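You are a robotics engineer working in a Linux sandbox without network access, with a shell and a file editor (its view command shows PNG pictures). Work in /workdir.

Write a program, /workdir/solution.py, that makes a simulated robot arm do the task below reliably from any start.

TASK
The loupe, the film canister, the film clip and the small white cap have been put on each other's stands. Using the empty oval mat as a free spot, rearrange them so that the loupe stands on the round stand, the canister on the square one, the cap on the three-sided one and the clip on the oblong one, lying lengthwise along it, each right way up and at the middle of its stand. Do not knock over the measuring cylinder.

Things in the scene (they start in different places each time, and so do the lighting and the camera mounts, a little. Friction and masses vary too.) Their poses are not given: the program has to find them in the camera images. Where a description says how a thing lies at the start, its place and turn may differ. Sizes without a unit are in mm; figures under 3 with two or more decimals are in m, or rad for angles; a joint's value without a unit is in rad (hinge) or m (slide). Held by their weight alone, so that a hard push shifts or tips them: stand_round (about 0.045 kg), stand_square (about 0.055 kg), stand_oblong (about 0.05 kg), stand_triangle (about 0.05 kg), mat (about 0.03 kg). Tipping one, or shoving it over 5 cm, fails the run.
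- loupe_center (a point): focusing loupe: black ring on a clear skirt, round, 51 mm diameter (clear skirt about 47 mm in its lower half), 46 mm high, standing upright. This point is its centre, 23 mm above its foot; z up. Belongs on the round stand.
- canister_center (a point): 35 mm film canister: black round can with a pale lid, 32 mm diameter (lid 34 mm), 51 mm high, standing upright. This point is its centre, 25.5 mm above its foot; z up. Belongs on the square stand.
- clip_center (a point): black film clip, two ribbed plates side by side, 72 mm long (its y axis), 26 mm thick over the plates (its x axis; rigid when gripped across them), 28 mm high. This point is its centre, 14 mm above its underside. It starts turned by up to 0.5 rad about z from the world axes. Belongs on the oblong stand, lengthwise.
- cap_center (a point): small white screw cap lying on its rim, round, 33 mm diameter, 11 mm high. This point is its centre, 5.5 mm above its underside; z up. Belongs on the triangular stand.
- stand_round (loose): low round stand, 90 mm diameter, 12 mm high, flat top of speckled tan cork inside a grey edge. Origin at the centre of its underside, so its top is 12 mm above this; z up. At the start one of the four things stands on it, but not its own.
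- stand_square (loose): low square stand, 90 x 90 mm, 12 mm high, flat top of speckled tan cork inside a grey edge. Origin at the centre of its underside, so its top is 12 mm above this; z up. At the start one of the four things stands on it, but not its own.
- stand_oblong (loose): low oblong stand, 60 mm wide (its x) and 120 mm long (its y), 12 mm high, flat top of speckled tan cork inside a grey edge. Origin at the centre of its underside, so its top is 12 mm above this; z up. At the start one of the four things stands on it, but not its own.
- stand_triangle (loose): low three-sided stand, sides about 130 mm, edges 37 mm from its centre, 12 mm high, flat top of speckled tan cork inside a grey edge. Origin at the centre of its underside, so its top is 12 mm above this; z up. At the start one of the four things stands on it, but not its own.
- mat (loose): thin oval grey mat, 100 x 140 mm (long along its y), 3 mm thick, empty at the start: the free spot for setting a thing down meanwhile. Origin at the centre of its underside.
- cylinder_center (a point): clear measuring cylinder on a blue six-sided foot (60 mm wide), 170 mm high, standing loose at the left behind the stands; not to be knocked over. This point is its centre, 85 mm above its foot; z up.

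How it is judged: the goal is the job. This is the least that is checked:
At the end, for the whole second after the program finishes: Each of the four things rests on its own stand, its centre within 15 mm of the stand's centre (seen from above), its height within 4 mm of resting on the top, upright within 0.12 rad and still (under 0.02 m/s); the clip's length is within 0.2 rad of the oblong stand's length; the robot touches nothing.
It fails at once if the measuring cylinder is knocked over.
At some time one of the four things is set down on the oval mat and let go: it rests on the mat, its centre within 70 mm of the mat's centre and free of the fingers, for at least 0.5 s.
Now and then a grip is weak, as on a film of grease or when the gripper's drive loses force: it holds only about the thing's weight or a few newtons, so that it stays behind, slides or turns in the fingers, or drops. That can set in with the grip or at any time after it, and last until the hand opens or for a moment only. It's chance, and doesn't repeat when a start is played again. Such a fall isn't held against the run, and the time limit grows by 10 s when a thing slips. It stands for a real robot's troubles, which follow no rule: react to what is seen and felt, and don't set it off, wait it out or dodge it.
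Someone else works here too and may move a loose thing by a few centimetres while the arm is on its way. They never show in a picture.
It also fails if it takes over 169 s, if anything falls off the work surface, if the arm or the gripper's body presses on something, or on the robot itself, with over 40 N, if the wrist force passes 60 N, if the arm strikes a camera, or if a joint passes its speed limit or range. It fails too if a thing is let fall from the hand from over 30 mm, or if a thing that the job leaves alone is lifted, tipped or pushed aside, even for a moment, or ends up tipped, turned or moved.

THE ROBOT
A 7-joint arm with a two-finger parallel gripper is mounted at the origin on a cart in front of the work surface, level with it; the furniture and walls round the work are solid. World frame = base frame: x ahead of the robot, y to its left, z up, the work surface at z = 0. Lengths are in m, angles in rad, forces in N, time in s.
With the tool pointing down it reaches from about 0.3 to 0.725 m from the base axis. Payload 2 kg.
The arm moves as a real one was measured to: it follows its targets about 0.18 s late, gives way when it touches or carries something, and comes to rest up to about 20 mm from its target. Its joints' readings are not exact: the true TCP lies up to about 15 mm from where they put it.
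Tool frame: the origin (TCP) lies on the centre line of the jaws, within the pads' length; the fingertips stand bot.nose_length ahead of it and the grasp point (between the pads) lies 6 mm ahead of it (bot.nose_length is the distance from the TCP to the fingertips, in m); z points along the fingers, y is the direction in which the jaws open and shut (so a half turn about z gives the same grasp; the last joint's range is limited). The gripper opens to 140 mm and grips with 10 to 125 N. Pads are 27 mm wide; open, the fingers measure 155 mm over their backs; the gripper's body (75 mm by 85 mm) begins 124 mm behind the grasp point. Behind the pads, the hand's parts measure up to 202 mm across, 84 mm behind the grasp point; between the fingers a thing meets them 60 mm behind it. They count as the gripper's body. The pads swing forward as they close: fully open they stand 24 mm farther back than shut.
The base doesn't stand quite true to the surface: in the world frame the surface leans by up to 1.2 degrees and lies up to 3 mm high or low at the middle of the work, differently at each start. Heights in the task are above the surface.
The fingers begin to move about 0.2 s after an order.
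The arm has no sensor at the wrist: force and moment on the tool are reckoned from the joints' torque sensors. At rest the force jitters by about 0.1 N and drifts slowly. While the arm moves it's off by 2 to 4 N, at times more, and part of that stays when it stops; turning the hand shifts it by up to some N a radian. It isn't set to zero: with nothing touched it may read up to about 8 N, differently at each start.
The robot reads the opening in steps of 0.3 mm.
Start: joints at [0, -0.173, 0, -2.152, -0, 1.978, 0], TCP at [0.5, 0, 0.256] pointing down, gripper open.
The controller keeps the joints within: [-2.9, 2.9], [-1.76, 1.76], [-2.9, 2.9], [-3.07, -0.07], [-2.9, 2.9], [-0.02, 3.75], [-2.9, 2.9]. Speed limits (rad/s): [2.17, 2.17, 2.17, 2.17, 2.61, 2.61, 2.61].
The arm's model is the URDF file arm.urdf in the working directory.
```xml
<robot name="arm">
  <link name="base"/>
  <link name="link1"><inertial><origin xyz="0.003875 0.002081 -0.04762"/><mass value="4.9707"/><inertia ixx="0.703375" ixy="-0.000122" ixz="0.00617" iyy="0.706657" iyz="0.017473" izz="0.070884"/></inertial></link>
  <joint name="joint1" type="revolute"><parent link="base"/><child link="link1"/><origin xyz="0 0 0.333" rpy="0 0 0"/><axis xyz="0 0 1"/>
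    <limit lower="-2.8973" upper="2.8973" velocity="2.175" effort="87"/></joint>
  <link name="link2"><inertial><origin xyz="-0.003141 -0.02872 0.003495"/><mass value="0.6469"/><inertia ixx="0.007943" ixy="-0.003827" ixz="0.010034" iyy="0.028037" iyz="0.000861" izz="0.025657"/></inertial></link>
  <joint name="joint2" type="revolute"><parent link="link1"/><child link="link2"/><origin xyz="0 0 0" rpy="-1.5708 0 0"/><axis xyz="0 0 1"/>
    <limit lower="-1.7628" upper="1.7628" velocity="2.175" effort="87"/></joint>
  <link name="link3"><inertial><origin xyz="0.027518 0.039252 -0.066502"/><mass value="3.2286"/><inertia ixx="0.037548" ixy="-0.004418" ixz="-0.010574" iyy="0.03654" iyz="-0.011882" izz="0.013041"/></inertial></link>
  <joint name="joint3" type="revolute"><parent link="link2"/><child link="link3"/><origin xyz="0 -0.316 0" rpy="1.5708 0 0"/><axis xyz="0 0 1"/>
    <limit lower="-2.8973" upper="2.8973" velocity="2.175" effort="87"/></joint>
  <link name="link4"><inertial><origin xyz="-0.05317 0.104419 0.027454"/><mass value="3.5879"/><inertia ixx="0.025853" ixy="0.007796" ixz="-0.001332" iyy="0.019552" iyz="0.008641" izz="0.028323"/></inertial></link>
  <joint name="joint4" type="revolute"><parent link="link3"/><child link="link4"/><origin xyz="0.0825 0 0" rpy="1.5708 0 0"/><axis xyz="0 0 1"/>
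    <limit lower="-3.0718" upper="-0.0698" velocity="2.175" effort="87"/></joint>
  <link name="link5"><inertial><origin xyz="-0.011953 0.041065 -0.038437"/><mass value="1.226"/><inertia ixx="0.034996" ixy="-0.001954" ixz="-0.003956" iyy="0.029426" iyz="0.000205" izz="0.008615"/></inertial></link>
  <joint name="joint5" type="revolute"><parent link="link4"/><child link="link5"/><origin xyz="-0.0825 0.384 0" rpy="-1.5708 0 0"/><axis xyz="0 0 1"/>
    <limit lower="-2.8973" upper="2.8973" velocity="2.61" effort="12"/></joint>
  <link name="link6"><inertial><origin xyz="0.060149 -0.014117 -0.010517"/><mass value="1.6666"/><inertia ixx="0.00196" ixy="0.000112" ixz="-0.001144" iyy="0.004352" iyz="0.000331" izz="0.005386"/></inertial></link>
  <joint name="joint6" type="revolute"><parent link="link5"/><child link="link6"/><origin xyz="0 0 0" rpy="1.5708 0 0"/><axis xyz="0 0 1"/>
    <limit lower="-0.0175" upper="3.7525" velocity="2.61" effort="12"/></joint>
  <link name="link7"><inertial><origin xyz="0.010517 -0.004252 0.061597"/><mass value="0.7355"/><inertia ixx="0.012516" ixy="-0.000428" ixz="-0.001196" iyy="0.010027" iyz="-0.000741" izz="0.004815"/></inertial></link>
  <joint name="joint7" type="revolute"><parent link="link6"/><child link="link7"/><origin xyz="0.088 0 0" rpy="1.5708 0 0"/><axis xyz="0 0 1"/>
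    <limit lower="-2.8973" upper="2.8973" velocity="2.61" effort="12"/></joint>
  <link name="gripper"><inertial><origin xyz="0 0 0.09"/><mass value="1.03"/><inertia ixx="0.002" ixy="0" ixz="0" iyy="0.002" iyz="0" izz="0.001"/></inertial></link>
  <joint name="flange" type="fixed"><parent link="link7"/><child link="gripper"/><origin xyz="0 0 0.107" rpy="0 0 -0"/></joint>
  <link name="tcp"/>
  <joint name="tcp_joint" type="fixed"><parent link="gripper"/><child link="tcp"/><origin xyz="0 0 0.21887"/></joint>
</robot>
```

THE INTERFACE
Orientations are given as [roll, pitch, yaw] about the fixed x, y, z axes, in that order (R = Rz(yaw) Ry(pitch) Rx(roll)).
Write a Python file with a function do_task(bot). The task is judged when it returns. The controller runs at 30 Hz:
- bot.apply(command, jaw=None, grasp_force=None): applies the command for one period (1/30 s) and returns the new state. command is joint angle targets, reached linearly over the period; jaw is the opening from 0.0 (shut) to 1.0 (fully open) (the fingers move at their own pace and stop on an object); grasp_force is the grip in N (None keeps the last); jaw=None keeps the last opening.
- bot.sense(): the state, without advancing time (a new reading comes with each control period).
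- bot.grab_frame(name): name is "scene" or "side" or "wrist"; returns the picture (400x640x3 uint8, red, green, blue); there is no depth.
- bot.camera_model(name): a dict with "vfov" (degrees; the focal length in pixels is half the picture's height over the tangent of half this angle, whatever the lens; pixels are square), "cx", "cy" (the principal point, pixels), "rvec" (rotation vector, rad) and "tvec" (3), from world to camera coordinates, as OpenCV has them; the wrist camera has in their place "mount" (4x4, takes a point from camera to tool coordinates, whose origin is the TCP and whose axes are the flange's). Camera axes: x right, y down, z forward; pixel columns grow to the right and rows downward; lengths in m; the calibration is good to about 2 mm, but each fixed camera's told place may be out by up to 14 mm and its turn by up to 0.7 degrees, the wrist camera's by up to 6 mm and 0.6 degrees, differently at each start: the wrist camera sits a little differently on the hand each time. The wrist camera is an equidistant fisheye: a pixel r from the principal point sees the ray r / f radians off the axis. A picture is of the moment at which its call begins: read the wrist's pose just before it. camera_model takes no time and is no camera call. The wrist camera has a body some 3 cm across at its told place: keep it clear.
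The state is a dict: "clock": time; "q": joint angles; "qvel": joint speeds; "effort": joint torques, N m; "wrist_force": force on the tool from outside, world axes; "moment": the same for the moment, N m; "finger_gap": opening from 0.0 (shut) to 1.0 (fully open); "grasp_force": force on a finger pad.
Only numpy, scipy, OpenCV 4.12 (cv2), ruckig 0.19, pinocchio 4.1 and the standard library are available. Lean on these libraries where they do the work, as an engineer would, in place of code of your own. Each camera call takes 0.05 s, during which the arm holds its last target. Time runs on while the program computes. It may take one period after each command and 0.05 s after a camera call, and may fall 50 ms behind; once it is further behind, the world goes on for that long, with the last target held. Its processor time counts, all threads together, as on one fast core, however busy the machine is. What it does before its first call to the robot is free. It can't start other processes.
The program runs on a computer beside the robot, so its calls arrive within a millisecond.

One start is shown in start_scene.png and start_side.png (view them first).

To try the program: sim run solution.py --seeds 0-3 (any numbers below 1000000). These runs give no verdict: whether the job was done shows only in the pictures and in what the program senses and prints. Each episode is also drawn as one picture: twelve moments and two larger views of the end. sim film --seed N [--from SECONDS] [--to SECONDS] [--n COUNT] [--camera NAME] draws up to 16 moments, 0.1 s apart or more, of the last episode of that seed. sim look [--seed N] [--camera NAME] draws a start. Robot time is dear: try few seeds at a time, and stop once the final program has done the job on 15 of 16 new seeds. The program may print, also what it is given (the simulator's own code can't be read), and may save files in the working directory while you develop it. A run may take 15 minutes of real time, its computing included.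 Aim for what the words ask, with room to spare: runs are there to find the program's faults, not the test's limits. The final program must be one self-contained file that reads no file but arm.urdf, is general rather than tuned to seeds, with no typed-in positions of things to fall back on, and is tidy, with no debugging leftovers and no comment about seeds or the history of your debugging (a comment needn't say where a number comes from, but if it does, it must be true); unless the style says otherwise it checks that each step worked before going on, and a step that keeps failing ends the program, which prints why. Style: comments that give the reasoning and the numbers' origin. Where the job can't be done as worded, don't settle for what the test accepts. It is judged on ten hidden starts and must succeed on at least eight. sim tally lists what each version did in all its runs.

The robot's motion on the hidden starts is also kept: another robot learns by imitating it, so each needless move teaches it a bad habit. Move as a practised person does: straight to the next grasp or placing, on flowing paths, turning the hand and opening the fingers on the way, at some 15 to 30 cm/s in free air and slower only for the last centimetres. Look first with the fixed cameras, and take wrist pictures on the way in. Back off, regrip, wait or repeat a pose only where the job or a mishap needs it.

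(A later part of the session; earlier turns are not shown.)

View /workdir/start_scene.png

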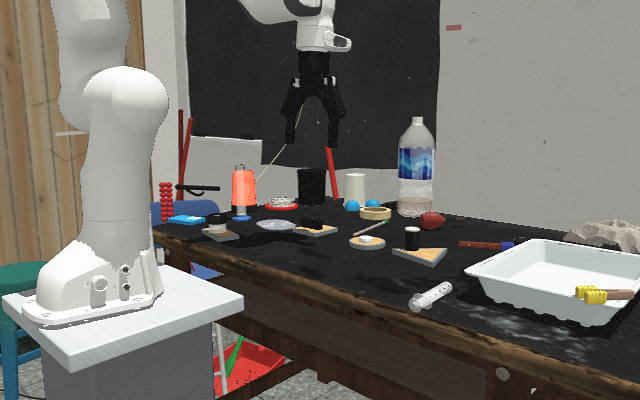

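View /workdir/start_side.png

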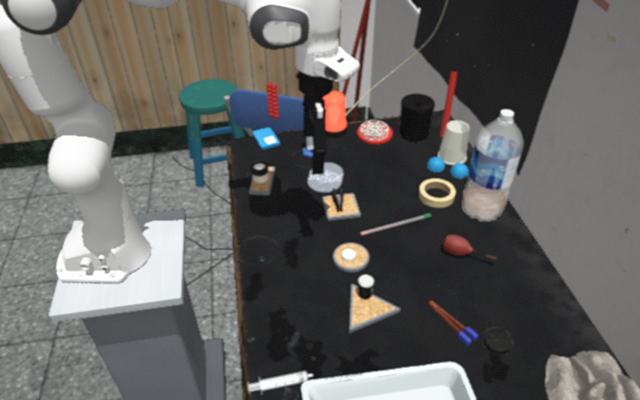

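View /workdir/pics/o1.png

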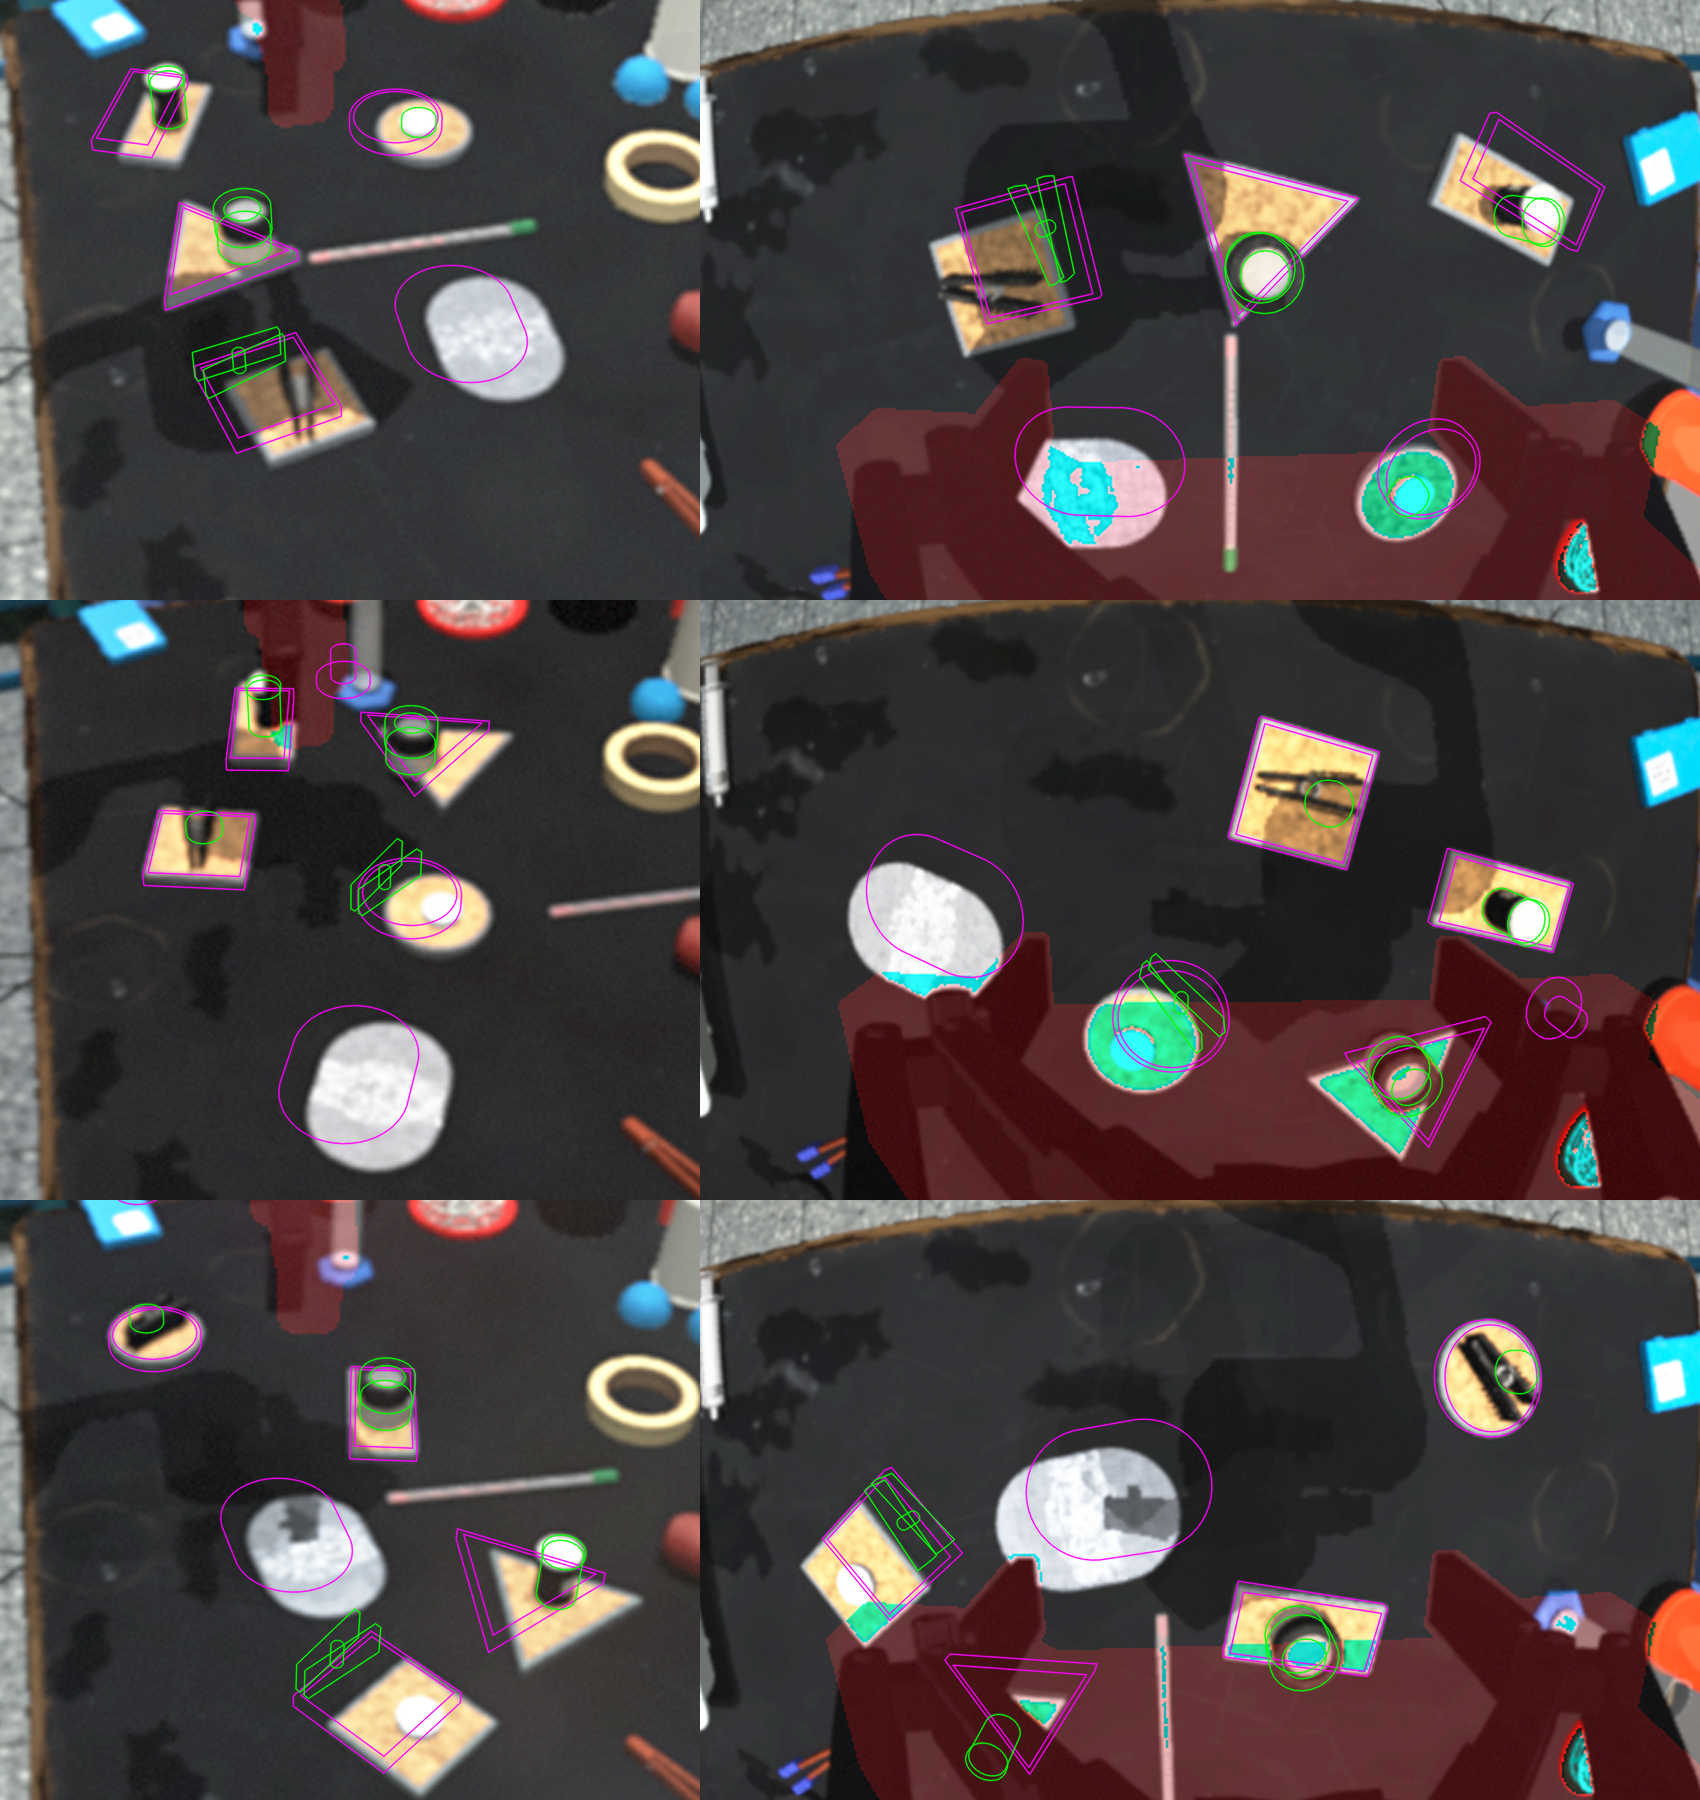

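```bash
cd /workdir; python3 - <<'E'
s=open('part_a.py').read()
s=s[:s.index('def fit_edges')]
s=s.replace('''                       prism(rect(0.019, 0.03) + [0, 0.035], -0.143)])
    return [finger, links, finger * [1, -1, 1], links * [1, -1, 1],
            prism(rect(0.0375, 0.0425), -0.143, -0.2)]''','''                       prism(rect(0.019, 0.03) + [0, 0.035], -0.155)])
    palm = np.vstack([prism(rect(0.008, 0.0425), -0.143), prism(rect(0.0375, 0.0425), -0.18)])
    return [finger, links, finger * [1, -1, 1], links * [1, -1, 1], palm]''')
s=s.replace('''Convex parts that cover the hand. The hand frame has the tool's axes and its origin
    between the shut fingertips.''','''Convex parts that cover the hand as the wrist camera sees it. The hand frame has the
    tool's axes and its origin between the shut fingertips.''')
s+='''def left_normals(here, ahead):
    normal = (ahead - here)[:, ::-1] * [1, -1]
    return normal / np.linalg.norm(normal, axis=1, keepdims=True)


def fit_edges(level, usable, pixels, covariance, searches, contrast):
    """Find the parameters, zero with this covariance beforehand, that bring the dotted lines
    `pixels(parameters)` onto steps of the image `level`, which must be high on their left.
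    `searches` are the pixels searched to each side, round by round. Returns the parameters,
    their covariance, and the shares of the dots that are usable and that lie on a step."""
    count = len(covariance)
    params, prior = np.zeros(count), np.linalg.inv(covariance)
    for search in searches:
        here, ahead = pixels(params)
        normal = left_normals(here, ahead)
        offsets = np.arange(-search - 1.5, search + 1.6, 0.5)
        line = (here[:, None] + offsets[:, None] * normal[:, None]).transpose(2, 0, 1)[::-1]
        profile = map_coordinates(level, line, order=1, mode="nearest")
        rise = profile[:, 4:] - profile[:, :-4]  # over 2 px, about the lens's blur
        best = rise[:, 1:-1].argmax(1) + 1
        a, b, c = (rise[np.arange(len(best)), best + i] for i in (-1, 0, 1))
        error = offsets[best + 2] + 0.5 * np.clip((a - c) / (2 * (a - 2 * b + c) - 1e-9), -1, 1)
        seen = map_coordinates(usable, line, order=0).min(1) > 0
        good = seen & (b > contrast)
        slope = np.stack([((pixels(params + nudge)[0] - here) * normal).sum(1) / 1e-5
                          for nudge in 1e-5 * np.eye(count)], 1)
        change = np.zeros(count)
        for tolerance in (search, search / 2, 0.8, 0.6):  # reweighting sheds false edges
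            # Neighbouring dots share their errors, so each counts as good to only 1 px.
            weight = good / (1 + ((error - slope @ change) / tolerance) ** 2) ** 2
            information = slope.T * weight @ slope + prior
            change = np.linalg.solve(information, slope.T @ (weight * error) - prior @ params)
        params += change
    fitted = good & (abs(error - slope @ change) < 0.8)
    return params, np.linalg.inv(information), seen.mean(), fitted.mean()


def calibrate_mount(image, model, mount, gap):
    """Correct the wrist camera's pose in the hand frame, so that the fingers' outlines fall
    where the picture has them."""
    x, y, z = PAD_HALF_WIDTH, gap / 2, -setback(gap)
    back = y + FINGER_THICKNESS
    outline = np.array([[x, y, z - 0.03], [x, y, z], [-x, y, z], [-x, back, z],
                        [-x, back, z - 0.03]])
    dots = np.hstack([dot_line(outline[::-1], 0.0015), dot_line(outline * [1, -1, 1], 0.0015)])
    view = View(image, model, mount)
    level = cv2.GaussianBlur(np.float32(image).mean(-1), (0, 0), 0.6)
    # A grid over the stated 6 mm and 0.6 degrees comes first: with the steps capped, the
    # faint but complete outline beats any bright edge beside it.
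    normal = left_normals(*view.project(dots))
    across = np.arange(-0.009, 0.0091, 0.001)
    shifts = np.array(list(product(across, across, across[::3])))
    centres = view.project(dots[0] + shifts[:, None])
    outside, inside = (cv2.remap(level, np.float32(centres + side * normal), None,
                                 cv2.INTER_LINEAR) for side in (1.2, -1.2))
    shift = shifts[np.clip(outside - inside, -8, 8).sum(1).argmax()]
    fine, _, _, fitted = fit_edges(
        level, view.open, lambda p: view.project(dots @ rot(p[3]).T + shift + p[:3]),
        0.01 ** 2 * np.eye(4), (2, 2, 1), 3)
    if fitted < 0.3:
        print("the fingers hardly show in the wrist picture; keeping the told mount")
        return mount
    return pin.SE3(rot(fine[3]), shift + fine[:3]).inverse().homogeneous @ mount


def blobs(view, colour, size, count):
    """The clearest spots of a colour, of about this size, in the work area: ahead of the
    base and within its reach (0.3 to 0.725 m, plus the camera's error)."""
    patch = Patch(view, np.array([0.22, -0.56]), np.array([120, 224]), 0.01, 0.005)
    share = colours(patch.sample()[0])[..., colour]
    sigma = size / 4 / patch.step
    response = gaussian_filter(share, sigma) - gaussian_filter(share, 2 * sigma)
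    peaks = (response == maximum_filter(response, int(4 * sigma) | 1)) & (response > 0.02)
    cells = np.argwhere(peaks)[np.argsort(-response[peaks])]
    spots = [np.r_[patch.corner + patch.step * cell[::-1], 0] for cell in cells]
    return [spot for spot in spots
            if spot[0] > 0.3 and abs(spot[1]) < 0.44 and np.linalg.norm(spot) < 0.76][:count]


def assign(views, names, spots, radius, under=()):
    """Give each name one of the spots, so that together they explain the most. Returns each
    name's match in every view."""
    if len(spots) < len(names):
        raise Failure(f"the pictures do not show the {', '.join(names)}")
    table = [[[match(view, body, radius, all_turns(body, 0.26), under, step=0.003)
               for view in views]
              for body in (Body(name, spot) for spot in spots)] for name in names]
    scores = [[sum(m.score for m in cell) for cell in row] for row in table]
    return {names[r]: table[r][c] for r, c in zip(*linear_sum_assignment(scores, True))}


def clearest(matches):
    return max(matches, key=lambda m: m.quality * m.seen)


# ---------------------------------------------------------------------------- the arm

PERIOD = 1 / 30
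FLIP = rot(0, 0, np.pi)

# The calibration's entries and how far each may be out: the seven joint readings (the first
# only turns the whole frame, so it is pinned); the base's height, pitch and roll against the
# table; the wrist camera's pitch and roll about the fingertips.
CALIBRATION_SPREAD = np.array([1e-4, 0.01, 0.015, 0.015, 0.025, 0.025, 0.03,
                               0.003, 0.012, 0.012, 0.006, 0.006])


def orientation(pose):
    """A pose is (x, y, z, yaw, pitch) of the hand frame over the table; pitch 0 points down."""
    return rot(pose[3], pose[4]) @ FLIP


class Arm:
    """Follows poses closely in spite of the joints' lag and friction."""

    # From a fit of (target - reading) to speed and direction in free moves, with about two
    # periods of dead time. Joints 3 and 5 hardly moved there, so theirs are rough.
    LAG = np.array([0.085, 0.17, 0.09, 0.17, 0.09, 0.11, 0.11])
    FRICTION = np.array([0.011, 0.008, 0.010, 0.012, 0.0, 0.026, 0.016])
    SAG = np.array([0.0, -0.02, 0.0, -0.005, 0.0, -0.01, 0.0])
    MAX_STEP = 1.8 * PERIOD  # keeps under the slowest joints' 2.17 rad/s

    def __init__(self, bot, model):
        self.bot, self.model, self.data = bot, model, model.createData()
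        self.tcp = model.getFrameId("tcp")
        self.nose = pin.SE3(np.eye(3), np.array([0, 0, bot.nose_length]))
        self.state = bot.sense()
        # The latest calibration reaches the servo through two low-pass stages, so that a
        # correction bends the path instead of jolting it.
        self.calibration, self.easing, self.eased = np.zeros((3, len(CALIBRATION_SPREAD)))
        self.command = self.state["q"].copy()
        self.wanted = deque([self.command] * 2, maxlen=2)
        self.play, self.trim = np.zeros(7), -self.SAG / 2
        hand = self.hand()
        _, pitch, yaw = pin.rpy.matrixToRpy(hand.rotation @ FLIP)
        self.pose = np.r_[hand.translation, yaw, pitch]
        self.clock = None
        self.opening = self.gap
        self.forces = deque([self.state["wrist_force"][2]] * 12, maxlen=12)

    @property
    def gap(self):
        return self.state["finger_gap"] * JAW_SPAN

    @property
    def push(self):
        """The upward force gained in the last moments; the reading's offset and drift cancel."""
        return self.forces[-1] - np.median(list(self.forces)[:-3])

    @staticmethod
    def base(calibration):
        return pin.SE3(rot(0, *calibration[8:10]), np.array([0, 0, calibration[7]]))

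    def hand(self, q=None, calibration=None):
        """The hand frame over the table, whose surface is z = 0."""
        q = self.state["q"] if q is None else q
        calibration = self.calibration if calibration is None else calibration
        pin.framesForwardKinematics(self.model, self.data, q + calibration[:7])
        return self.base(calibration) * self.data.oMf[self.tcp] * self.nose

    def solve(self, pose, q, rounds=2):
        """Joint readings for a pose, near q, and the error left before the last round. The
        spare joint is used to keep the elbow up."""
        goal = (self.base(self.eased).inverse() * pin.SE3(orientation(pose), pose[:3])
                * self.nose.inverse())
        q = q + self.eased[:7]
        for _ in range(rounds):
            jacobian = pin.computeFrameJacobian(self.model, self.data, q, self.tcp,
                                                pin.LOCAL_WORLD_ALIGNED)
            now = pin.updateFramePlacement(self.model, self.data, self.tcp)
            error = np.r_[goal.translation - now.translation,
                          pin.log3(goal.rotation @ now.rotation.T)]
            drift = -0.03 * q * np.eye(7)[2]
            q = q + drift + jacobian.T @ np.linalg.solve(
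                jacobian @ jacobian.T + 1e-4 * np.eye(6), error - jacobian @ drift)
        return q - self.eased[:7], np.linalg.norm(error)

    def elapsed(self):
        """Time from the last command's end to the next one's: pictures lengthen it."""
        late = 0 if self.clock is None else self.bot.sense()["clock"] - self.clock
        return PERIOD + min(late, 0.06)

    def step(self, pose):
        """One control period towards a pose."""
        q, _ = self.solve(pose, self.wanted[-1])
        advance = q - self.wanted[-1]
        speed = advance / self.elapsed()
        error = q - 3 * PERIOD * speed - self.state["q"]
        # Friction acts like play in the joint: take it up in the direction of travel.
        self.play = np.clip(self.play + 6 * advance, -self.FRICTION, self.FRICTION)
        self.trim += 3 * PERIOD * np.clip(error, -0.01, 0.01) * (abs(speed) < 0.3)
        self.trim = np.clip(self.trim, -0.04, 0.04)
        command = q + self.LAG * speed + self.play + self.SAG + self.trim + 0.6 * error
        command = np.clip(command, self.command - self.MAX_STEP, self.command + self.MAX_STEP)
        self.command = np.clip(command, self.model.lowerPositionLimit + 0.05,
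                               self.model.upperPositionLimit - 0.05)
        self.wanted.append(q)
        self.pose = pose
        self.hold()

    def hold(self):
        """One control period with the joint targets as they are."""
        self.state = self.bot.apply(self.command, min(self.opening / JAW_SPAN, 1.0), GRIP_FORCE)
        self.clock = self.state["clock"]
        self.forces.append(self.state["wrist_force"][2])

    def yield_to_contact(self):
        """Take the height reached as the wanted one, so as to stop pressing."""
        pose = self.pose.copy()
        pose[2] = self.hand(calibration=self.eased).translation[2]
        self.wanted.append(self.solve(pose, self.wanted[-1])[0])
        self.step(pose)


# ---------------------------------------------------------------------------- the scene

SUPPORTS = [*HOME.values(), "mat"]
UNKNOWN_PLACE = np.square([0.02, 0.02, 0.3])  # variance of a support's x, y and yaw


class Scene:
    """Where everything is. One Kalman filter holds the arm's calibration and, for each
    support, its x, y, yaw and the swell of its edge (blur and glare shift an edge a little).
    The supports lie flat on one table and have known sizes, so each wrist picture of them
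    tells how the hand really stands."""

    def __init__(self, bot, arm):
        self.bot, self.arm = bot, arm
        self.models = {name: bot.camera_model(name) for name in ("side", "wrist")}
        known = len(CALIBRATION_SPREAD)
        self.slots = {name: known + 4 * i + np.arange(4) for i, name in enumerate(SUPPORTS)}
        self.covariance = np.diag(np.r_[CALIBRATION_SPREAD ** 2,
                                        np.tile([*UNKNOWN_PLACE, 0.2 ** 2], len(SUPPORTS))])
        self.estimate = np.zeros(len(self.covariance))
        arm.calibration = self.estimate[:known]  # a view: the arm sees every update
        self.side_shift = np.zeros(3)
        self.things = {}   # those not in the hand
        self.held = None   # points covering the thing in the hand, in the hand frame

        side = self.side_view()
        image = bot.grab_frame("wrist")
        told = arm.nose.inverse().homogeneous @ self.models["wrist"]["mount"]
        self.mount = calibrate_mount(image, self.models["wrist"], told, arm.gap)
        self.survey(side, self.wrist_view(image))

    def survey(self, side, wrist):
        """Find everything at the start. What the fingers hide from one camera the other sees."""
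        views = [side, wrist]
        found = assign(views, list(HOME.values()), blobs(side, CORK, 0.08, 5), 0.045)
        found |= assign(views, ["mat"], blobs(side, PALE, 0.12, 2), 0.045)
        shifts = [b.body.foot - a.body.foot for a, b in found.values()]
        weights = [max(min(m.quality * m.seen ** 4 for m in pair), 1e-6) for pair in found.values()]
        self.side_shift = np.average(shifts, 0, weights)
        side.pose[:3, 3] += self.side_shift
        for name, pair in found.items():
            pair[0].body.foot += self.side_shift
            best = clearest(pair)
            if best.quality < 0.1:
                raise Failure(f"the pictures do not show the {name} stand or mat")
            self.estimate[self.slots[name][:3]] = *best.body.foot[:2], best.body.yaw

        tops = [stand.foot + [0, 0, stand.height] for stand in map(self.support, HOME.values())]
        for name, pair in assign(views, list(HOME), tops, 0.033, self.supports()).items():
            self.things[name] = clearest(pair).body
        feet = blobs(side, BLUE, 0.06, 2) + blobs(wrist, BLUE, 0.06, 2)
        self.cylinder = clearest(assign(views, ["cylinder"], feet, 0.03)["cylinder"]).body
        for name in sorted(SUPPORTS, key=lambda name: -found[name][1].seen):
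            self.track_support(wrist, name)

    def support(self, name):
        x, y, yaw, _ = self.estimate[self.slots[name]]
        return Body(name, np.array([x, y, 0.0]), yaw)

    def supports(self):
        return [self.support(name) for name in SUPPORTS]

    def support_under(self, point):
        """The name of the support under a point; None over the bare table."""
        return next((s.name for s in self.supports() if s.depth_inside(point) > 0), None)

    def surface(self, point):
        name = self.support_under(point)
        return SHAPES[name].height if name else 0.0

    def neighbours(self, body, within=0.15):
        return [thing for thing in self.things.values()
                if thing.name != body.name and distance(thing.foot, body.foot) < within]

    def camera(self, q, calibration):
        nod = pin.SE3(rot(0, *calibration[10:12]), np.zeros(3))
        return (self.arm.hand(q, calibration) * nod).homogeneous @ self.mount

    def block_hand(self, view, hand, margin):
        for points in hand_parts(self.arm.gap) + ([] if self.held is None else [self.held]):
            view.block(points @ hand.rotation.T + hand.translation, margin)

    def wrist_view(self, image=None):
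        q = self.bot.sense()["q"]
        image = self.bot.grab_frame("wrist") if image is None else image
        # The joints' errors are let wander, so that the newest pictures count the most.
        self.covariance[range(7), range(7)] += 0.0005 ** 2
        view = View(image, self.models["wrist"], self.camera(q, self.arm.calibration), q)
        self.block_hand(view, self.arm.hand(q), 2)
        return view

    def side_view(self):
        model = self.models["side"]
        pose = pin.SE3(pin.exp3(model["rvec"]), model["tvec"]).inverse().homogeneous
        pose[:3, 3] += self.side_shift
        view = View(self.bot.grab_frame("side"), model, pose)
        hand = self.arm.hand()
        self.block_hand(view, hand, 4)
        joints = [placement.translation for placement in self.arm.data.oMi[4:]]
        palm = hand.act(np.array([0, 0, -0.2]))
        for ends in ([palm, joints[-1]], joints):
            view.block(np.array(ends), 45)  # wrist and forearm: 8 cm at 0.9 m from the camera
        return view

    def shift_estimate(self, change):
        """Change the filter's estimate; things go along with the support they are on."""
        for thing in self.things.values():
            name = self.support_under(thing.foot)
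            if name:
                thing.foot[:2] += change[self.slots[name][:2]]
        self.estimate += change

    def track_support(self, view, name):
        """Update the filter from a support's edge, if a wrist picture shows enough of it."""
        support, slots = self.support(name), self.slots[name]
        if not view.faces(support.foot):
            return False
        rough = match(view, support, 0.06, near_turns(support, 0.25, 2), step=0.003)
        if rough.seen < 0.3 or rough.quality < 0.2:
            return False
        usable = view.open.copy()
        for thing in self.neighbours(support):
            cover = view.project(np.vstack([part[0] for part in thing.parts()]))
            cv2.fillConvexPoly(usable, cv2.convexHull(np.int32(cover)), 0)
        mix = [0, 1, 0] if name == "mat" else [0.5, 0.5, -1]  # brightness, or yellowness
        level = cv2.transform(np.float32(view.image), np.float32([mix]))
        edge = prism(support.shape.edge, support.height)
        dots = dot_line(np.vstack([edge, edge[:1]]), 0.003)

        # A support found far from its place has been moved. It starts afresh there, lest the
        # jump be taken for an error of the arm.
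        jump, covariance = np.zeros_like(self.estimate), self.covariance.copy()
        if distance(rough.body.foot, support.foot) > 0.005 or abs(rough.body.yaw - support.yaw) > 0.1:
            jump[slots[:3]] = *(rough.body.foot - support.foot)[:2], rough.body.yaw - support.yaw
            covariance[slots[:3], slots[:3]] += UNKNOWN_PLACE
        active = np.r_[:len(CALIBRATION_SPREAD), slots]
        start, prior = (self.estimate + jump)[active], covariance[np.ix_(active, active)]

        def pixels(change):
            values = start + change
            x, y, yaw, swell = values[-4:]
            line = view.project(dots @ rot(yaw).T + [x, y, 0], self.camera(view.q, values))
            return line - swell * left_normals(*line)

        change, posterior, seen, fitted = fit_edges(level, usable, pixels, prior, (6, 2), 15)
        if fitted < max(0.25, 0.6 * seen):
            return False
        gain = np.linalg.solve(prior, covariance[active]).T
        self.covariance = covariance - gain @ (prior - posterior) @ gain.T
        self.covariance = (self.covariance + self.covariance.T) / 2
        self.shift_estimate(jump + gain @ change)
        view.pose = self.camera(view.q, self.arm.calibration)
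        return True

    def touched(self, point):
        """Gripping or setting down may nudge the support there."""
        name = self.support_under(point)
        if name:
            slots = self.slots[name][:3]
            self.covariance[slots, slots] += np.square([0.002, 0.002, 0.03])

    def locate(self, view, thing, radius, turns, step=0.0015):
        """Match a thing, and set it on the surface that lies there along the line of sight."""
        under = [s for s in self.supports() if distance(s.foot, thing.foot) < 1.5 * radius + 0.13]
        found = match(view, thing, radius, turns, under, self.neighbours(thing, radius + 0.15), step)
        centre = found.body.centre
        z = self.surface(centre)
        found.body.foot = np.r_[view.cast(centre[None], z + thing.height / 2)[0], z]
        return found

    def track_thing(self, view, name):
        """Follow a thing in a wrist picture: True if it is seen, False if it is missing from
        around its place, None if the picture cannot tell."""
        thing = self.things[name]
        if not view.faces(thing.foot):
            return None
        found = self.locate(view, thing, 0.012, near_turns(thing, 0.07, 2))
        if found.seen < 0.6:
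            return None
        if found.quality < SURE:
            rough = self.locate(view, thing, 0.06, all_turns(thing, 0.3), 0.003).body
            other = self.locate(view, rough, 0.008, near_turns(thing, 0.07, 2))
            found = clearest([found, other])
        if found.quality < LIKELY or found.seen < 0.6:
            return False
        self.things[name] = found.body
        return True

    def track_cylinder(self, view):
        if view.faces(self.cylinder.foot):
            found = match(view, self.cylinder, 0.06, step=0.003)
            if found.quality > 0.5 and found.seen > 0.8:
                self.cylinder = found.body

    def search(self, view, name, around, radius):
        """The best likeness of a lost thing in a wide area, upright or on its side."""
        found = []
        for lying in (False,) if name == "cap" else (False, True):
            guess = Body(name, np.r_[around[:2], 0.006], lying=lying)
            rough = self.locate(view, guess, radius, all_turns(guess, 0.26), 0.003).body
            found.append(self.locate(view, rough, 0.012, near_turns(rough, 0.07, 3)))
        return max(found, key=lambda m: m.score * abs(m.quality))


# ---------------------------------------------------------------------------- paths

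HEADROOM = 0.015  # kept over whatever is passed


@dataclass
class Path:
    """A level path from a pose to a goal that may shift, bowed sideways if need be."""
    start: np.ndarray
    bow: np.ndarray

    def at(self, share, goal):
        return self.start + share * (goal - self.start) + 4 * share * (1 - share) * self.bow


def clearance(poses, gap, points):
    """The least distance from boxes round the fingers, their links, the wrist and its camera,
    in any of the poses, to any of the points."""
    boxes = np.array([  # centre and half size, in the hand frame
        [[0, 0, -0.035], [PAD_HALF_WIDTH, gap / 2 + FINGER_THICKNESS, 0.035]],
        [[0, 0, -0.125], [0.02, max(gap / 2 + 0.035, 0.07), 0.06]],
        [[0, 0, -0.25], [0.045, 0.045, 0.107]],
        [[-0.078, 0.018, -0.225], [0.02, 0.02, 0.02]]])
    local = np.vstack([(points - pose[:3]) @ orientation(pose) for pose in poses])
    outside = np.maximum(abs(local[:, None] - boxes[:, 0]) - boxes[:, 1], 0)
    return float(np.sqrt(np.square(outside).sum(-1).min()))


def axis_points(body, count):
    return body.foot + np.outer(np.linspace(0, body.height, count), [0, 0, 1])


class Glide:
    """Jerk-limited progress along a path, height, and the goal's x, y and yaw. Each runs on its
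    own, so rising, crossing, descending and corrections from pictures blend into one move."""

    def __init__(self, path, goal):
        self.path = path
        # Turns are counted as lengths, so that they stay under 1.3 rad/s (pitch: 0.7 rad/s).
        self.length = max(np.hypot(distance(path.start, goal), 3 * np.linalg.norm(path.bow)),
                          *(abs(goal - path.start)[3:] * [0.22, 0.4]), 1e-3)
        self.planner, self.trajectory = ruckig.Ruckig(5), ruckig.Trajectory(5)
        self.input = ruckig.InputParameter(5)
        self.input.synchronization = ruckig.Synchronization.No
        self.input.current_position = [0.0, path.start[2], goal[0], goal[1], goal[3]]
        self.input.max_acceleration = [0.7, 0.9, 0.5, 0.5, 3.0]
        self.input.max_jerk = [4.0, 6.0, 3.0, 3.0, 20.0]
        self.share, self.climb, self.time_left = 0.0, 0.0, np.inf

    def advance(self, dt, goal, crossing, height, vertical_speed):
        self.input.target_position = [self.length * crossing, height, goal[0], goal[1], goal[3]]
        self.input.max_velocity = [0.28, vertical_speed, 0.12, 0.12, 0.6]
        self.planner.calculate(self.input, self.trajectory)
        now = self.trajectory.at_time(dt)
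        (self.input.current_position, self.input.current_velocity,
         self.input.current_acceleration) = now
        along, z, x, y, yaw = now[0]
        self.share, self.climb = along / self.length, now[1][1]
        if crossing:
            self.time_left = self.trajectory.independent_min_durations[0] - dt
        pose = self.path.at(self.share, np.array([x, y, z, yaw, goal[4]]))
        pose[2] = z
        return pose


# ---------------------------------------------------------------------------- the job

GRIP_FORCE = 30
SURE, LIKELY = 0.6, 0.35  # match qualities
# Height of the shut fingertips over a thing's foot: low, so that a pad which touches first
# slides the thing instead of tipping it, and so that a sliding thing has far to go.
GRIP_HEIGHT = {"loupe": 0.014, "canister": 0.016, "clip": 0.007, "cap": 0.0025}
JAW_ROOM = 0.03    # opening beyond a thing's width
CENTRED = 0.008    # about half of the 15 mm and
ALIGNED = 0.1      # of the 0.2 rad that the task allows
MAX_TRIES = 6      # grasps of one thing


@dataclass
class Grip:
    """How a thing sits in the hand."""
    name: str
    offset: np.ndarray  # its centre, in the hand frame
    gap: float
    pitch: float        # the hand's pitch at which it is upright


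class Job:
    def __init__(self, bot, model):
        self.arm = Arm(bot, model)
        self.scene = Scene(bot, self.arm)
        self.grip = None
        self.misses = dict.fromkeys(HOME, 0)  # pictures in a row that lacked a thing
        self.tries = dict.fromkeys(HOME, 0)
        self.last_placed = None

    def run(self):
        while True:
            while step := self.next_step():
                name, target = step
                self.tries[name] += 1
                if self.tries[name] > MAX_TRIES:
                    raise Failure(f"the {name} is not on its stand after {MAX_TRIES} tries")
                if self.misses[name] > 1:
                    self.find(name)
                elif self.pick(name):
                    self.place(target)
            self.rise(0.14, self.last_placed)
            self.review()
            if not self.next_step():
                return

    def is_home(self, name):
        thing, stand = self.scene.things[name], self.scene.support(HOME[name])
        askew = name == "clip" and abs(wrap(thing.yaw - stand.yaw, np.pi)) > ALIGNED
        return (distance(thing.foot, stand.foot) < CENTRED
                and not (askew or thing.lying or self.misses[name] > 1))

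    def in_the_way(self, name, target):
        """The other things that take up the middle of a support."""
        middle = self.scene.support(target).foot
        return [thing.name for thing in self.scene.things.values()
                if thing.name != name and distance(thing.foot, middle) < 0.068]

    def next_step(self):
        """The thing to move next and where to; None when all are home."""
        things, here = self.scene.things, self.arm.pose
        astray = [name for name in HOME if not self.is_home(name)]
        if not astray:
            return None
        ready = [name for name in astray
                 if self.misses[name] > 1 or not self.in_the_way(name, HOME[name])]
        if ready:
            name = min(ready, key=lambda name: distance(things[name].foot, here))
            return name, HOME[name]
        # Park the one that makes the least detour, but not the cap: white on the pale mat,
        # and so low, it is the hardest to take up again.
        mat = self.scene.support("mat").foot

        def detour(name):
            foot, home = things[name].foot, self.scene.support(HOME[name]).foot
            return name == "cap", (distance(here, foot) + distance(foot, mat)
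                                   + distance(mat, home) - distance(foot, home))

        blocking = {other for name in astray for other in self.in_the_way(name, HOME[name])}
        name = min(blocking, key=detour)
        if self.in_the_way(name, "mat"):
            raise Failure("neither a wanted stand nor the mat is free")
        return name, "mat"

    # ---- looking while moving

    def watch(self, target, name):
        """Take a wrist picture about every 0.3 s and work through it a piece per control
        period: first the support and the thing ahead, then the thing last set down while it
        is near, then the rest in turn."""
        scene = self.scene
        for other in cycle(SUPPORTS):
            view = scene.wrist_view()
            ahead = target or scene.support_under(scene.things[name].foot)
            if ahead:
                scene.track_support(view, ahead)
            if name:
                self.follow(view, name)
            yield
            behind = scene.things.get(self.last_placed)
            if behind and distance(behind.foot, self.arm.pose) < 0.08:
                other = scene.support_under(behind.foot) or other
            fresh = other != ahead and scene.track_support(view, other)
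            yield
            for thing in list(scene.things.values()):
                if fresh and scene.support_under(thing.foot) == other:
                    self.follow(view, thing.name)
            yield
            scene.track_cylinder(view)
            yield from range(4)

    def follow(self, view, name):
        seen = self.scene.track_thing(view, name)
        if seen:
            self.misses[name] = 0
        elif seen is not None and distance(self.scene.things[name].foot, self.arm.pose) < 0.1:
            self.misses[name] += 1

    # ---- moving

    def reachable(self, poses):
        """Whether the joints can pass through these poses, well inside their ranges."""
        arm, q = self.arm, self.arm.wanted[-1]
        for pose in poses:
            q, error = arm.solve(pose, q, 4)
            room = np.minimum(q - arm.model.lowerPositionLimit, arm.model.upperPositionLimit - q)
            if error > 0.003 or room.min() < 0.2:
                return False
        return True

    def plan(self, aims):
        """Of several ways to hold the hand at the goal, take the one with the least turn and
        detour that keeps clear of the cylinder and of the neighbours."""
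        start, scene = self.arm.pose, self.scene
        gap = self.grip.gap if self.grip else max(self.arm.opening, self.arm.gap)
        tube, shares = axis_points(scene.cylinder, 10), np.linspace(0, 1, 11)[1:, None]
        best, least = None, np.inf
        for aim in sorted(aims, key=lambda aim: abs(aim()[3] - start[3])):
            goal = aim()
            across = np.r_[(goal - start)[1::-1] * [1, -1], 0, 0, 0] / (distance(goal, start) + 1e-9)
            crowding = sum(max(0, 0.008 - clearance([goal], gap, np.vstack([p[0] for p in thing.parts()])))
                           for thing in scene.things.values()
                           if 0.025 < distance(thing.foot, goal) < 0.2)
            for bow in (0, 0.03, -0.03, 0.06, -0.06, 0.1, -0.1, 0.15, -0.15):
                cost = 0.05 * abs(goal[3] - start[3]) + abs(bow) + 20 * crowding
                if cost >= least:
                    break
                path = Path(start, bow * across)
                poses = path.at(shares, goal)
                # 55 mm from the cylinder's axis leaves 40 mm to its wall.
                cost += 10 * max(0, 0.055 - clearance(poses, gap, tube))
                cost += 10 * max(0, 0.055 - clearance([goal], gap, tube))
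                if cost < least and self.reachable(poses):
                    best, least = (aim, path), cost
        if best is None:
            raise Failure("the next place is out of the arm's reach")
        return best

    def travel(self, aims, watch, leave, gate, abort):
        """One flowing move: up past the height `leave`, across, and down to the pose that the
        chosen aim gives as pictures come in. The hand passes the height `gate` only when it is
        over the goal. A loaded hand goes on down until it feels the support. Returns how far
        above the goal it stopped, or None if `abort` said so."""
        arm = self.arm
        aim, path = self.plan(aims)
        goal = aim()
        glide = Glide(path, goal)
        shares = np.linspace(0, 1, 21)
        overhang = path.start[2] - self.scene.surface(path.start) if self.grip else 0.0
        # Within 85 mm of a thing, the fingers or their load may pass over it.
        floors = np.array([max([SHAPES["round"].height]
                               + [thing.top for thing in self.scene.things.values()
                                  if distance(thing.foot, pose) < 0.085])
                           for pose in path.at(shares[:, None], goal)]) + overhang + HEADROOM
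        leave = max(leave, floors[shares * glide.length < 0.03].max() - HEADROOM)
        cruise = max(floors.max(), leave + HEADROOM, gate + HEADROOM)
        crossing = descending = False
        while not abort():
            pose, wanted = arm.pose, aim()
            height = pose[2] - wanted[2]
            floor = max(gate, floors[shares >= glide.share - 0.05].max() - 0.005)
            moved = descending and distance(wanted, goal) > 0.012 and pose[2] < floor - 0.005
            if not moved:  # a moved goal is not followed at the height of the things
                goal = wanted
            off = distance(pose, wanted) + 0.04 * abs(pose[3] - wanted[3])
            crossing |= pose[2] + 0.12 * glide.climb >= leave
            # 0.13 m/s is about the mean speed of the descent to the gate.
            descending |= glide.time_left < 0.25 + (pose[2] - floor) / 0.13
            if not descending:
                target = cruise
            elif moved or off > 0.008 + 2 * max(0, pose[2] - floor):
                target = floor
            else:
                target = goal[2] - (0.012 if self.grip else 0)
            # Brake evenly to a touching speed of 3 cm/s.
            speed = np.sqrt(0.03 ** 2 + 0.6 * max(0, height - (0.008 if self.grip else 0)))
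            speed = 0.22 if target > pose[2] else min(speed, 0.18)
            arm.step(glide.advance(arm.elapsed(), goal, crossing, target, speed))

            now = arm.hand().translation
            if descending and glide.climb <= 0 and now[2] < floor + 0.01:
                if arm.push > (2.5 if now[2] - goal[2] < 0.006 else 5):
                    arm.yield_to_contact()
                    return now[2] - goal[2]
                if target < floor and abs(pose[2] - target) < 0.001 and now[2] < target + 0.0015:
                    return now[2] - goal[2]
            if not descending or now[2] - goal[2] > 0.015:  # no pauses while feeling for contact
                next(watch)
        while abs(glide.climb) > 0.01 or glide.speed > 0.01:
            arm.step(glide.brake(arm.elapsed(), goal))
        return None

    def rise(self, height, name):
        """Go straight up, point the hand down and keep an eye on a thing."""
        arm, start = self.arm, self.arm.pose
        goal = np.r_[start[:2], max(height, start[2]), start[3], 0]
        glide, watch = Glide(Path(start, np.zeros(5)), goal), self.watch(None, name)
        while np.linalg.norm(arm.pose - goal) > 1e-4:
            clear = arm.pose[2] > 0.08  # over the tallest thing on a stand
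            arm.step(glide.advance(arm.elapsed(), goal, clear, goal[2], 0.22))
            next(watch)

    def work_jaws(self, opening, finished):
        """Order an opening and stay until `finished`, for 1.5 s at most."""
        self.arm.opening = opening
        for _ in range(45):
            self.arm.step(self.arm.pose)
            if finished():
                return True
        return False

    def let_go(self, width):
        self.grip = self.scene.held = None
        if not self.work_jaws(width + JAW_ROOM, lambda: self.arm.gap > width + 0.008):
            raise Failure("the gripper does not open")

    # ---- the steps

    def pick(self, name):
        """Grasp a thing where it is; False if that has to be tried again."""
        arm, scene = self.arm, self.scene
        first, start_yaw = scene.things[name], arm.pose[3]
        width = 0.072 if first.lying and name == "clip" else first.shape.width

        def aim(yaw, pitch):
            thing = scene.things[name]
            yaw += wrap(thing.yaw - first.yaw, np.pi)
            if thing.lying:  # the pads' lower corners 3 mm off the surface
                return np.r_[thing.foot + [0, 0, 0.0125]
                             - rot(yaw)[:, 0] * np.tan(pitch) * (thing.height / 2 - 0.0125), yaw, pitch]
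            return np.r_[thing.foot + [0, 0, GRIP_HEIGHT[name]], yaw, pitch]

        if first.lying:  # leaning one way now and the other way later stands it up
            ways = [(first.yaw, np.pi / 4), (first.yaw + np.pi, -np.pi / 4)]
        elif name == "clip":
            ways = [(first.yaw + np.pi / 2, 0), (first.yaw - np.pi / 2, 0)]
        else:
            ways = [(start_yaw + k * np.pi / 8, 0) for k in range(16)]
        arm.opening = max(width + JAW_ROOM, arm.opening if arm.pose[2] < 0.08 else 0)
        aims = [partial(aim, yaw, pitch) for way, pitch in ways for yaw in both_ways(way, start_yaw)]

        def missing():
            if arm.pose[2] > leave:
                arm.opening = width + JAW_ROOM
            return self.misses[name] > 1

        leave = max([0.0] + [t.top for t in scene.things.values() if distance(t.foot, arm.pose) < 0.06])
        short = self.travel(aims, self.watch(None, name), leave, first.top + 0.01, missing)
        if short is None:
            print(f"the {name} is not where it was")
            return False
        if short > 0.005:
            print(f"the fingers met something above the {name}")
            self.misses[name] = 2
            return False

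        gaps = deque(maxlen=3)

        def shut():
            gaps.append(arm.gap)
            return len(gaps) == 3 and np.ptp(gaps) < 0.0005 and arm.gap < width + JAW_ROOM - 0.004

        self.work_jaws(0.0, shut)
        thing, hand = scene.things[name], arm.hand()
        scene.touched(thing.foot)
        if abs(arm.gap - width) > 0.008:
            print(f"the fingers shut to {arm.gap * 1000:.0f} mm, which is not the {name}")
            self.let_go(max(width, arm.gap))
            self.misses[name] = 2
            return False
        offset = hand.actInv(thing.centre) * [1, 0, 1]  # the jaws centre it
        self.grip = Grip(name, offset, arm.gap, -arm.pose[4])
        scene.held = (np.vstack([p[0] for p in thing.parts()]) - thing.centre) @ hand.rotation + offset
        del scene.things[name]
        return True

    def place(self, target):
        """Carry the gripped thing to the middle of a support and set it down."""
        arm, scene, grip = self.arm, self.scene, self.grip
        name, start_yaw, first = grip.name, arm.pose[3], scene.support(target)
        lengthwise = name == "clip" and target == HOME[name]
        across = 0 if abs(grip.pitch) > 0.1 else np.pi / 2  # from the clip's yaw to the hand's

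        def aim(yaw):
            support = scene.support(target)
            pose = np.r_[support.foot, yaw, grip.pitch]
            pose[3] += lengthwise * wrap(support.yaw - first.yaw, np.pi)
            pose[2] = support.top + SHAPES[name].height / 2
            pose[:3] -= orientation(pose) @ grip.offset
            return pose

        if lengthwise:
            ways = [first.yaw + across, first.yaw + across + np.pi]
        else:
            ways = [start_yaw + k * np.pi / 8 for k in range(16)]
        aims = [partial(aim, yaw) for way in ways for yaw in both_ways(way, start_yaw)]
        short = self.travel(aims, self.watch(target, None), arm.pose[2] + 0.012,
                            aims[0]()[2] + 0.012, lambda: arm.gap < grip.gap - 0.008)
        centre = arm.hand().act(grip.offset)
        scene.things[name] = Body(name, np.r_[centre[:2], scene.surface(centre)],
                                  arm.pose[3] - across)
        scene.touched(centre)
        self.last_placed = name
        if short is None:
            print(f"the {name} slipped from the fingers")
            self.grip = scene.held = None
            self.misses[name] = 2
        else:
            self.let_go(grip.gap)

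    def find(self, name):
        """Look for a lost thing from above, and failing that all over the table."""
        arm, scene = self.arm, self.scene
        self.rise(0.14, name)
        found = scene.search(scene.wrist_view(), name, scene.things[name].foot, 0.12)
        if found.quality < LIKELY:
            raise Failure(f"the {name} is nowhere to be seen")
        scene.things[name], self.misses[name] = found.body, 0

    def review(self):
        pass


def both_ways(yaw, start):
    """A yaw as reached from `start` by turning either way."""
    turn = (yaw - start) % (2 * np.pi)
    return start + turn, start + turn - 2 * np.pi


def do_task(bot):
    model = pin.buildModelFromUrdf("arm.urdf")
    try:
        Job(bot, model).run()
        print("done: each thing was seen at the middle of its own stand")
    except Failure as reason:
        print(f"gave up: {reason}")
'''
s=s.replace("from dataclasses import dataclass, field, replace\nfrom itertools import product","from dataclasses import dataclass, replace\nfrom functools import partial\nfrom itertools import cycle, product")
s=s.replace('''    def __init__(self, image, model, pose):
        self.image, self.pose, self.fisheye = image, pose, "mount" in model
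''','''    def __init__(self, image, model, pose, q=None):
        self.image, self.pose, self.fisheye = image, pose, "mount" in model
        self.q = q  # the joint readings that go with a wrist picture
''')
s=s.replace('''    def project(self, points):
        p = (points - self.eye) @ self.pose[:3, :3]
''','''    def faces(self, point):
        """Whether a point is in the picture and seen steeply enough (55 degrees) to measure."""
        pixel = self.project(point)
        return (distance(point, self.eye) < 1.43 * (self.eye[2] - point[2])
                and (pixel > 0).all() and (pixel < self.open.shape[::-1]).all())

    def project(self, points, pose=None):
        pose = self.pose if pose is None else pose
        p = (points - pose[:3, 3]) @ pose[:3, :3]
''')
s=s.replace('''        self.share, self.climb, self.time_left = 0.0, 0.0, np.inf
''','''        self.share, self.speed, self.climb, self.time_left = 0.0, 0.0, 0.0, np.inf
''').replace('''        self.share, self.climb = along / self.length, now[1][1]
''','''        self.share, (self.speed, self.climb) = along / self.length, now[1][:2]
''').replace('''        pose[2] = z
        return pose
''','''        pose[2] = z
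        return pose

    def brake(self, dt, goal):
        self.input.control_interface = ruckig.ControlInterface.Velocity
        return self.advance(dt, goal, False, 0.0, 1.0)
''')
open('solution.py','w').write(s)
E
cat > harness.py <<'E'

# ---- development harness (appended to a copy of solution.py)
import pickle, traceback, time
_do=do_task; LOG={'t':[],'f':[],'e':[]}; G={}
def ev(*a):
    LOG['e'].append('%.2f '%G['bot'].sense()['clock']+' '.join(np.array2string(x,precision=1,suppress_small=True,max_line_width=200) if isinstance(x,np.ndarray) else '%.2f'%x if isinstance(x,float) else str(x) for x in a))
_print=print
def print(*a): ev('!!',*a); _print(LOG['e'][-1])
class Spy:
    def __init__(s,b): s.b=b
    def __getattr__(s,n): return getattr(s.b,n)
    def apply(s,c,j=None,f=None):
        st=s.b.apply(c,j,f); a=G.get('arm')
        LOG['t'].append((np.array(c),j,st,a.pose.copy(),a.hand(st['q']).translation.copy())); return st
def hook(cls,n,after):
    o=getattr(cls,n)
    def w(self,*a,**k):
        r=o(self,*a,**k); after(self,r,*a); return r
    setattr(cls,n,w)
def snap(sc,v):
    LOG['f'][-1].update(pose=v.pose.copy(),est=sc.estimate.copy(),bodies=[(b.name,b.foot.copy(),b.yaw,b.lying) for b in [*sc.supports(),*sc.things.values()]+([sc.cylinder] if getattr(sc,'cylinder',None) else [])])
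def frame(sc,v,*a):
    LOG['f'].append(dict(t=G['bot'].sense()['clock'],im=v.image,open=v.open,q=v.q,held=sc.held,model=sc.models['wrist' if v.fisheye else 'side'],mount=getattr(sc,'mount',None))); snap(sc,v)
hook(Arm,'__init__',lambda s,r,*a:G.update(arm=s))
hook(Scene,'wrist_view',frame);hook(Scene,'side_view',frame)
hook(Scene,'track_support',lambda s,r,v,n:(snap(s,v),ev('  sup',n,r,s.estimate[s.slots[n]]*[1e3,1e3,57.3,10],s.estimate[:12]*1e3)))
hook(Scene,'track_thing',lambda s,r,v,n:snap(s,v))
hook(Scene,'locate',lambda s,r,v,t,rad,*a:ev('  loc',t.name,rad,t.lying,r.body.foot*1e3,r.body.yaw*57.3,'q',r.quality,'s',r.seen,r.score*1e6))
hook(Job,'travel',lambda s,r,*a:ev('>travel',None if r is None else r*1e3,s.arm.pose*[1e3,1e3,1e3,57.3,57.3],'err',(s.arm.hand().translation-s.arm.pose[:3])*1e3,'push',s.arm.push))
hook(Job,'pick',lambda s,r,n:ev('>pick',n,r,*([s.grip.offset*1e3,s.grip.gap*1e3,s.arm.state['grasp_force']] if r else [])))
hook(Job,'place',lambda s,r,n:ev('>place',n))
hook(Job,'__init__',lambda s,r,*a:G.update(job=s))
def do_task(bot):
    G['bot']=bot
    try: _do(Spy(bot))
    except Exception: print(traceback.format_exc())
    finally:
        j=G.get('job')
        if j:
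            print('END',*['%s %.1f'%(n,1e3*distance(t.foot,j.scene.support(HOME[n]).foot)) for n,t in j.scene.things.items()],'yaw',wrap(j.scene.things['clip'].yaw-j.scene.support('oblong').yaw,np.pi) if 'clip' in j.scene.things else None, j.tries.values())
        k='%05d'%(abs(bot.camera_model('side')['tvec'][0])*1e7%1e5); _print('key',k)
        pickle.dump(LOG,open(f'data/run_{k}.pkl','wb'))
E
cat > go.sh <<'E'
cat solution.py harness.py $2 > dev.py; sim run dev.py --seeds $1
E
cat > an.py <<'E'
import pickle,sys
from solution import *
np.set_printoptions(precision=1,suppress=True,linewidth=200)
def load(k):return pickle.load(open(f'data/run_{k}.pkl','rb'))
def view(f):
    v=View(f['im'],f['model'],f['pose'],f['q']);v.open=f['open'];return v
def show(f,k=1):
    v=view(f);im=cv2.resize(v.image,None,fx=k,fy=k,interpolation=cv2.INTER_CUBIC)
    cv2.drawContours(im,[c*k for c in cv2.findContours(255-v.open,cv2.RETR_LIST,cv2.CHAIN_APPROX_NONE)[0]],-1,(160,0,0))
    for b in f['bodies']:
        b=Body(*b)
        for p,c,w in b.parts():cv2.polylines(im,[cv2.convexHull(np.int32(((v.project(p)+.5)*k-.5)*16))],True,(0,255,0) if b.name in HOME else (255,0,255),1,cv2.LINE_AA,4)
    im=im[60*k:360*k,130*k:530*k].copy();cv2.putText(im,'%.2f'%f['t'],(5,20),0,.6,(255,255,0),2);return im
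if __name__=='__main__':
    L=load(sys.argv[1]);m=sys.argv[2];a,b=map(float,sys.argv[3:5]) if len(sys.argv)>3 else (0,999)
    if m=='e':print('\n'.join(e for e in L['e'] if a<=float(e.split()[0])<=b))
    if m=='s':print('\n'.join(e for e in L['e'] if '>' in e or '!!' in e))
    if m=='t':
        for c,j,s,p,h in L['t'][::int(sys.argv[5]) if len(sys.argv)>5 else 1]:
            if a<=s['clock']<=b:print('%.2f'%s['clock'],p[:4]*[1e3,1e3,1e3,57.3],(h-p[:3])*1e3,'F%.1f j%.0f g%.1f %.1f'%(s['wrist_force'][2],j*140,s['finger_gap']*140,s['grasp_force']))
    if m=='p':
        F=[f for f in L['f'] if a<=f['t']<=b];n=min(12,len(F));o=[show(F[int(i)]) for i in np.linspace(0,len(F)-1,n)];o+=[o[0]*0]*(-n%4)
        cv2.imwrite('pics/w.png',np.vstack([np.hstack(o[i:i+4]) for i in range(0,len(o),4)])[...,::-1])
    if m=='g':
        T=[x for x in L['t'] if a<=x[2]['clock']<=b];t=np.array([x[2]['clock'] for x in T]);H=np.array([x[4] for x in T]);P=np.array([x[3] for x in T])
        im=np.full((760,1600,3),255,np.uint8);X=(t-t[0])/(t[-1]-t[0])*1590
        def pl(y,o,k,c):cv2.line(im,(0,o),(1600,o),(200,200,200));cv2.polylines(im,[np.int32(np.c_[X,o-y*k])],False,c,1,cv2.LINE_AA)
        sp=lambda A:np.r_[0,np.linalg.norm(np.diff(A[:,:3],axis=0),axis=1)/np.diff(t)]
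        pl(P[:,2],280,1500,(0,0,255));pl(H[:,2],280,1500,(0,0,0));pl(sp(P),560,700,(0,0,255));pl(sp(H),560,700,(0,0,0));F=np.array([x[2]['wrist_force'][2] for x in T]);pl(F-F[0],700,10,(255,0,0))
        for s in range(int(t[0])+1,int(t[-1])+1):cv2.putText(im,str(s),(int((s-t[0])/(t[-1]-t[0])*1590),755),0,.4,(0,0,0))
        cv2.imwrite('pics/g.png',im)
E
time sh go.sh 0
```

```text
seed 0: ran (20.97 s, 0.68 s of it while the program computed)
  peaks (forces smoothed over 0.04 s; joint_speed as a share of its limit): {'wrist_N': 54.67, 'joint_speed': 0.6}
  printed:
    13.64 !! the fingers met something above the cap
    19.59 !! gave up: the cap is not on its stand after 6 tries
    19.59 !! END canister 394.6 clip 397.4 loupe 278.2 cap 41.7 yaw 0.31 dict_values([1, 0, 0, 7])
    key 10922
seed 0 drawn, picture: /workdir/pics/film_10_0.png
1 run

real	1m13.599s
user	0m0.028s
sys	0m0.022s
```

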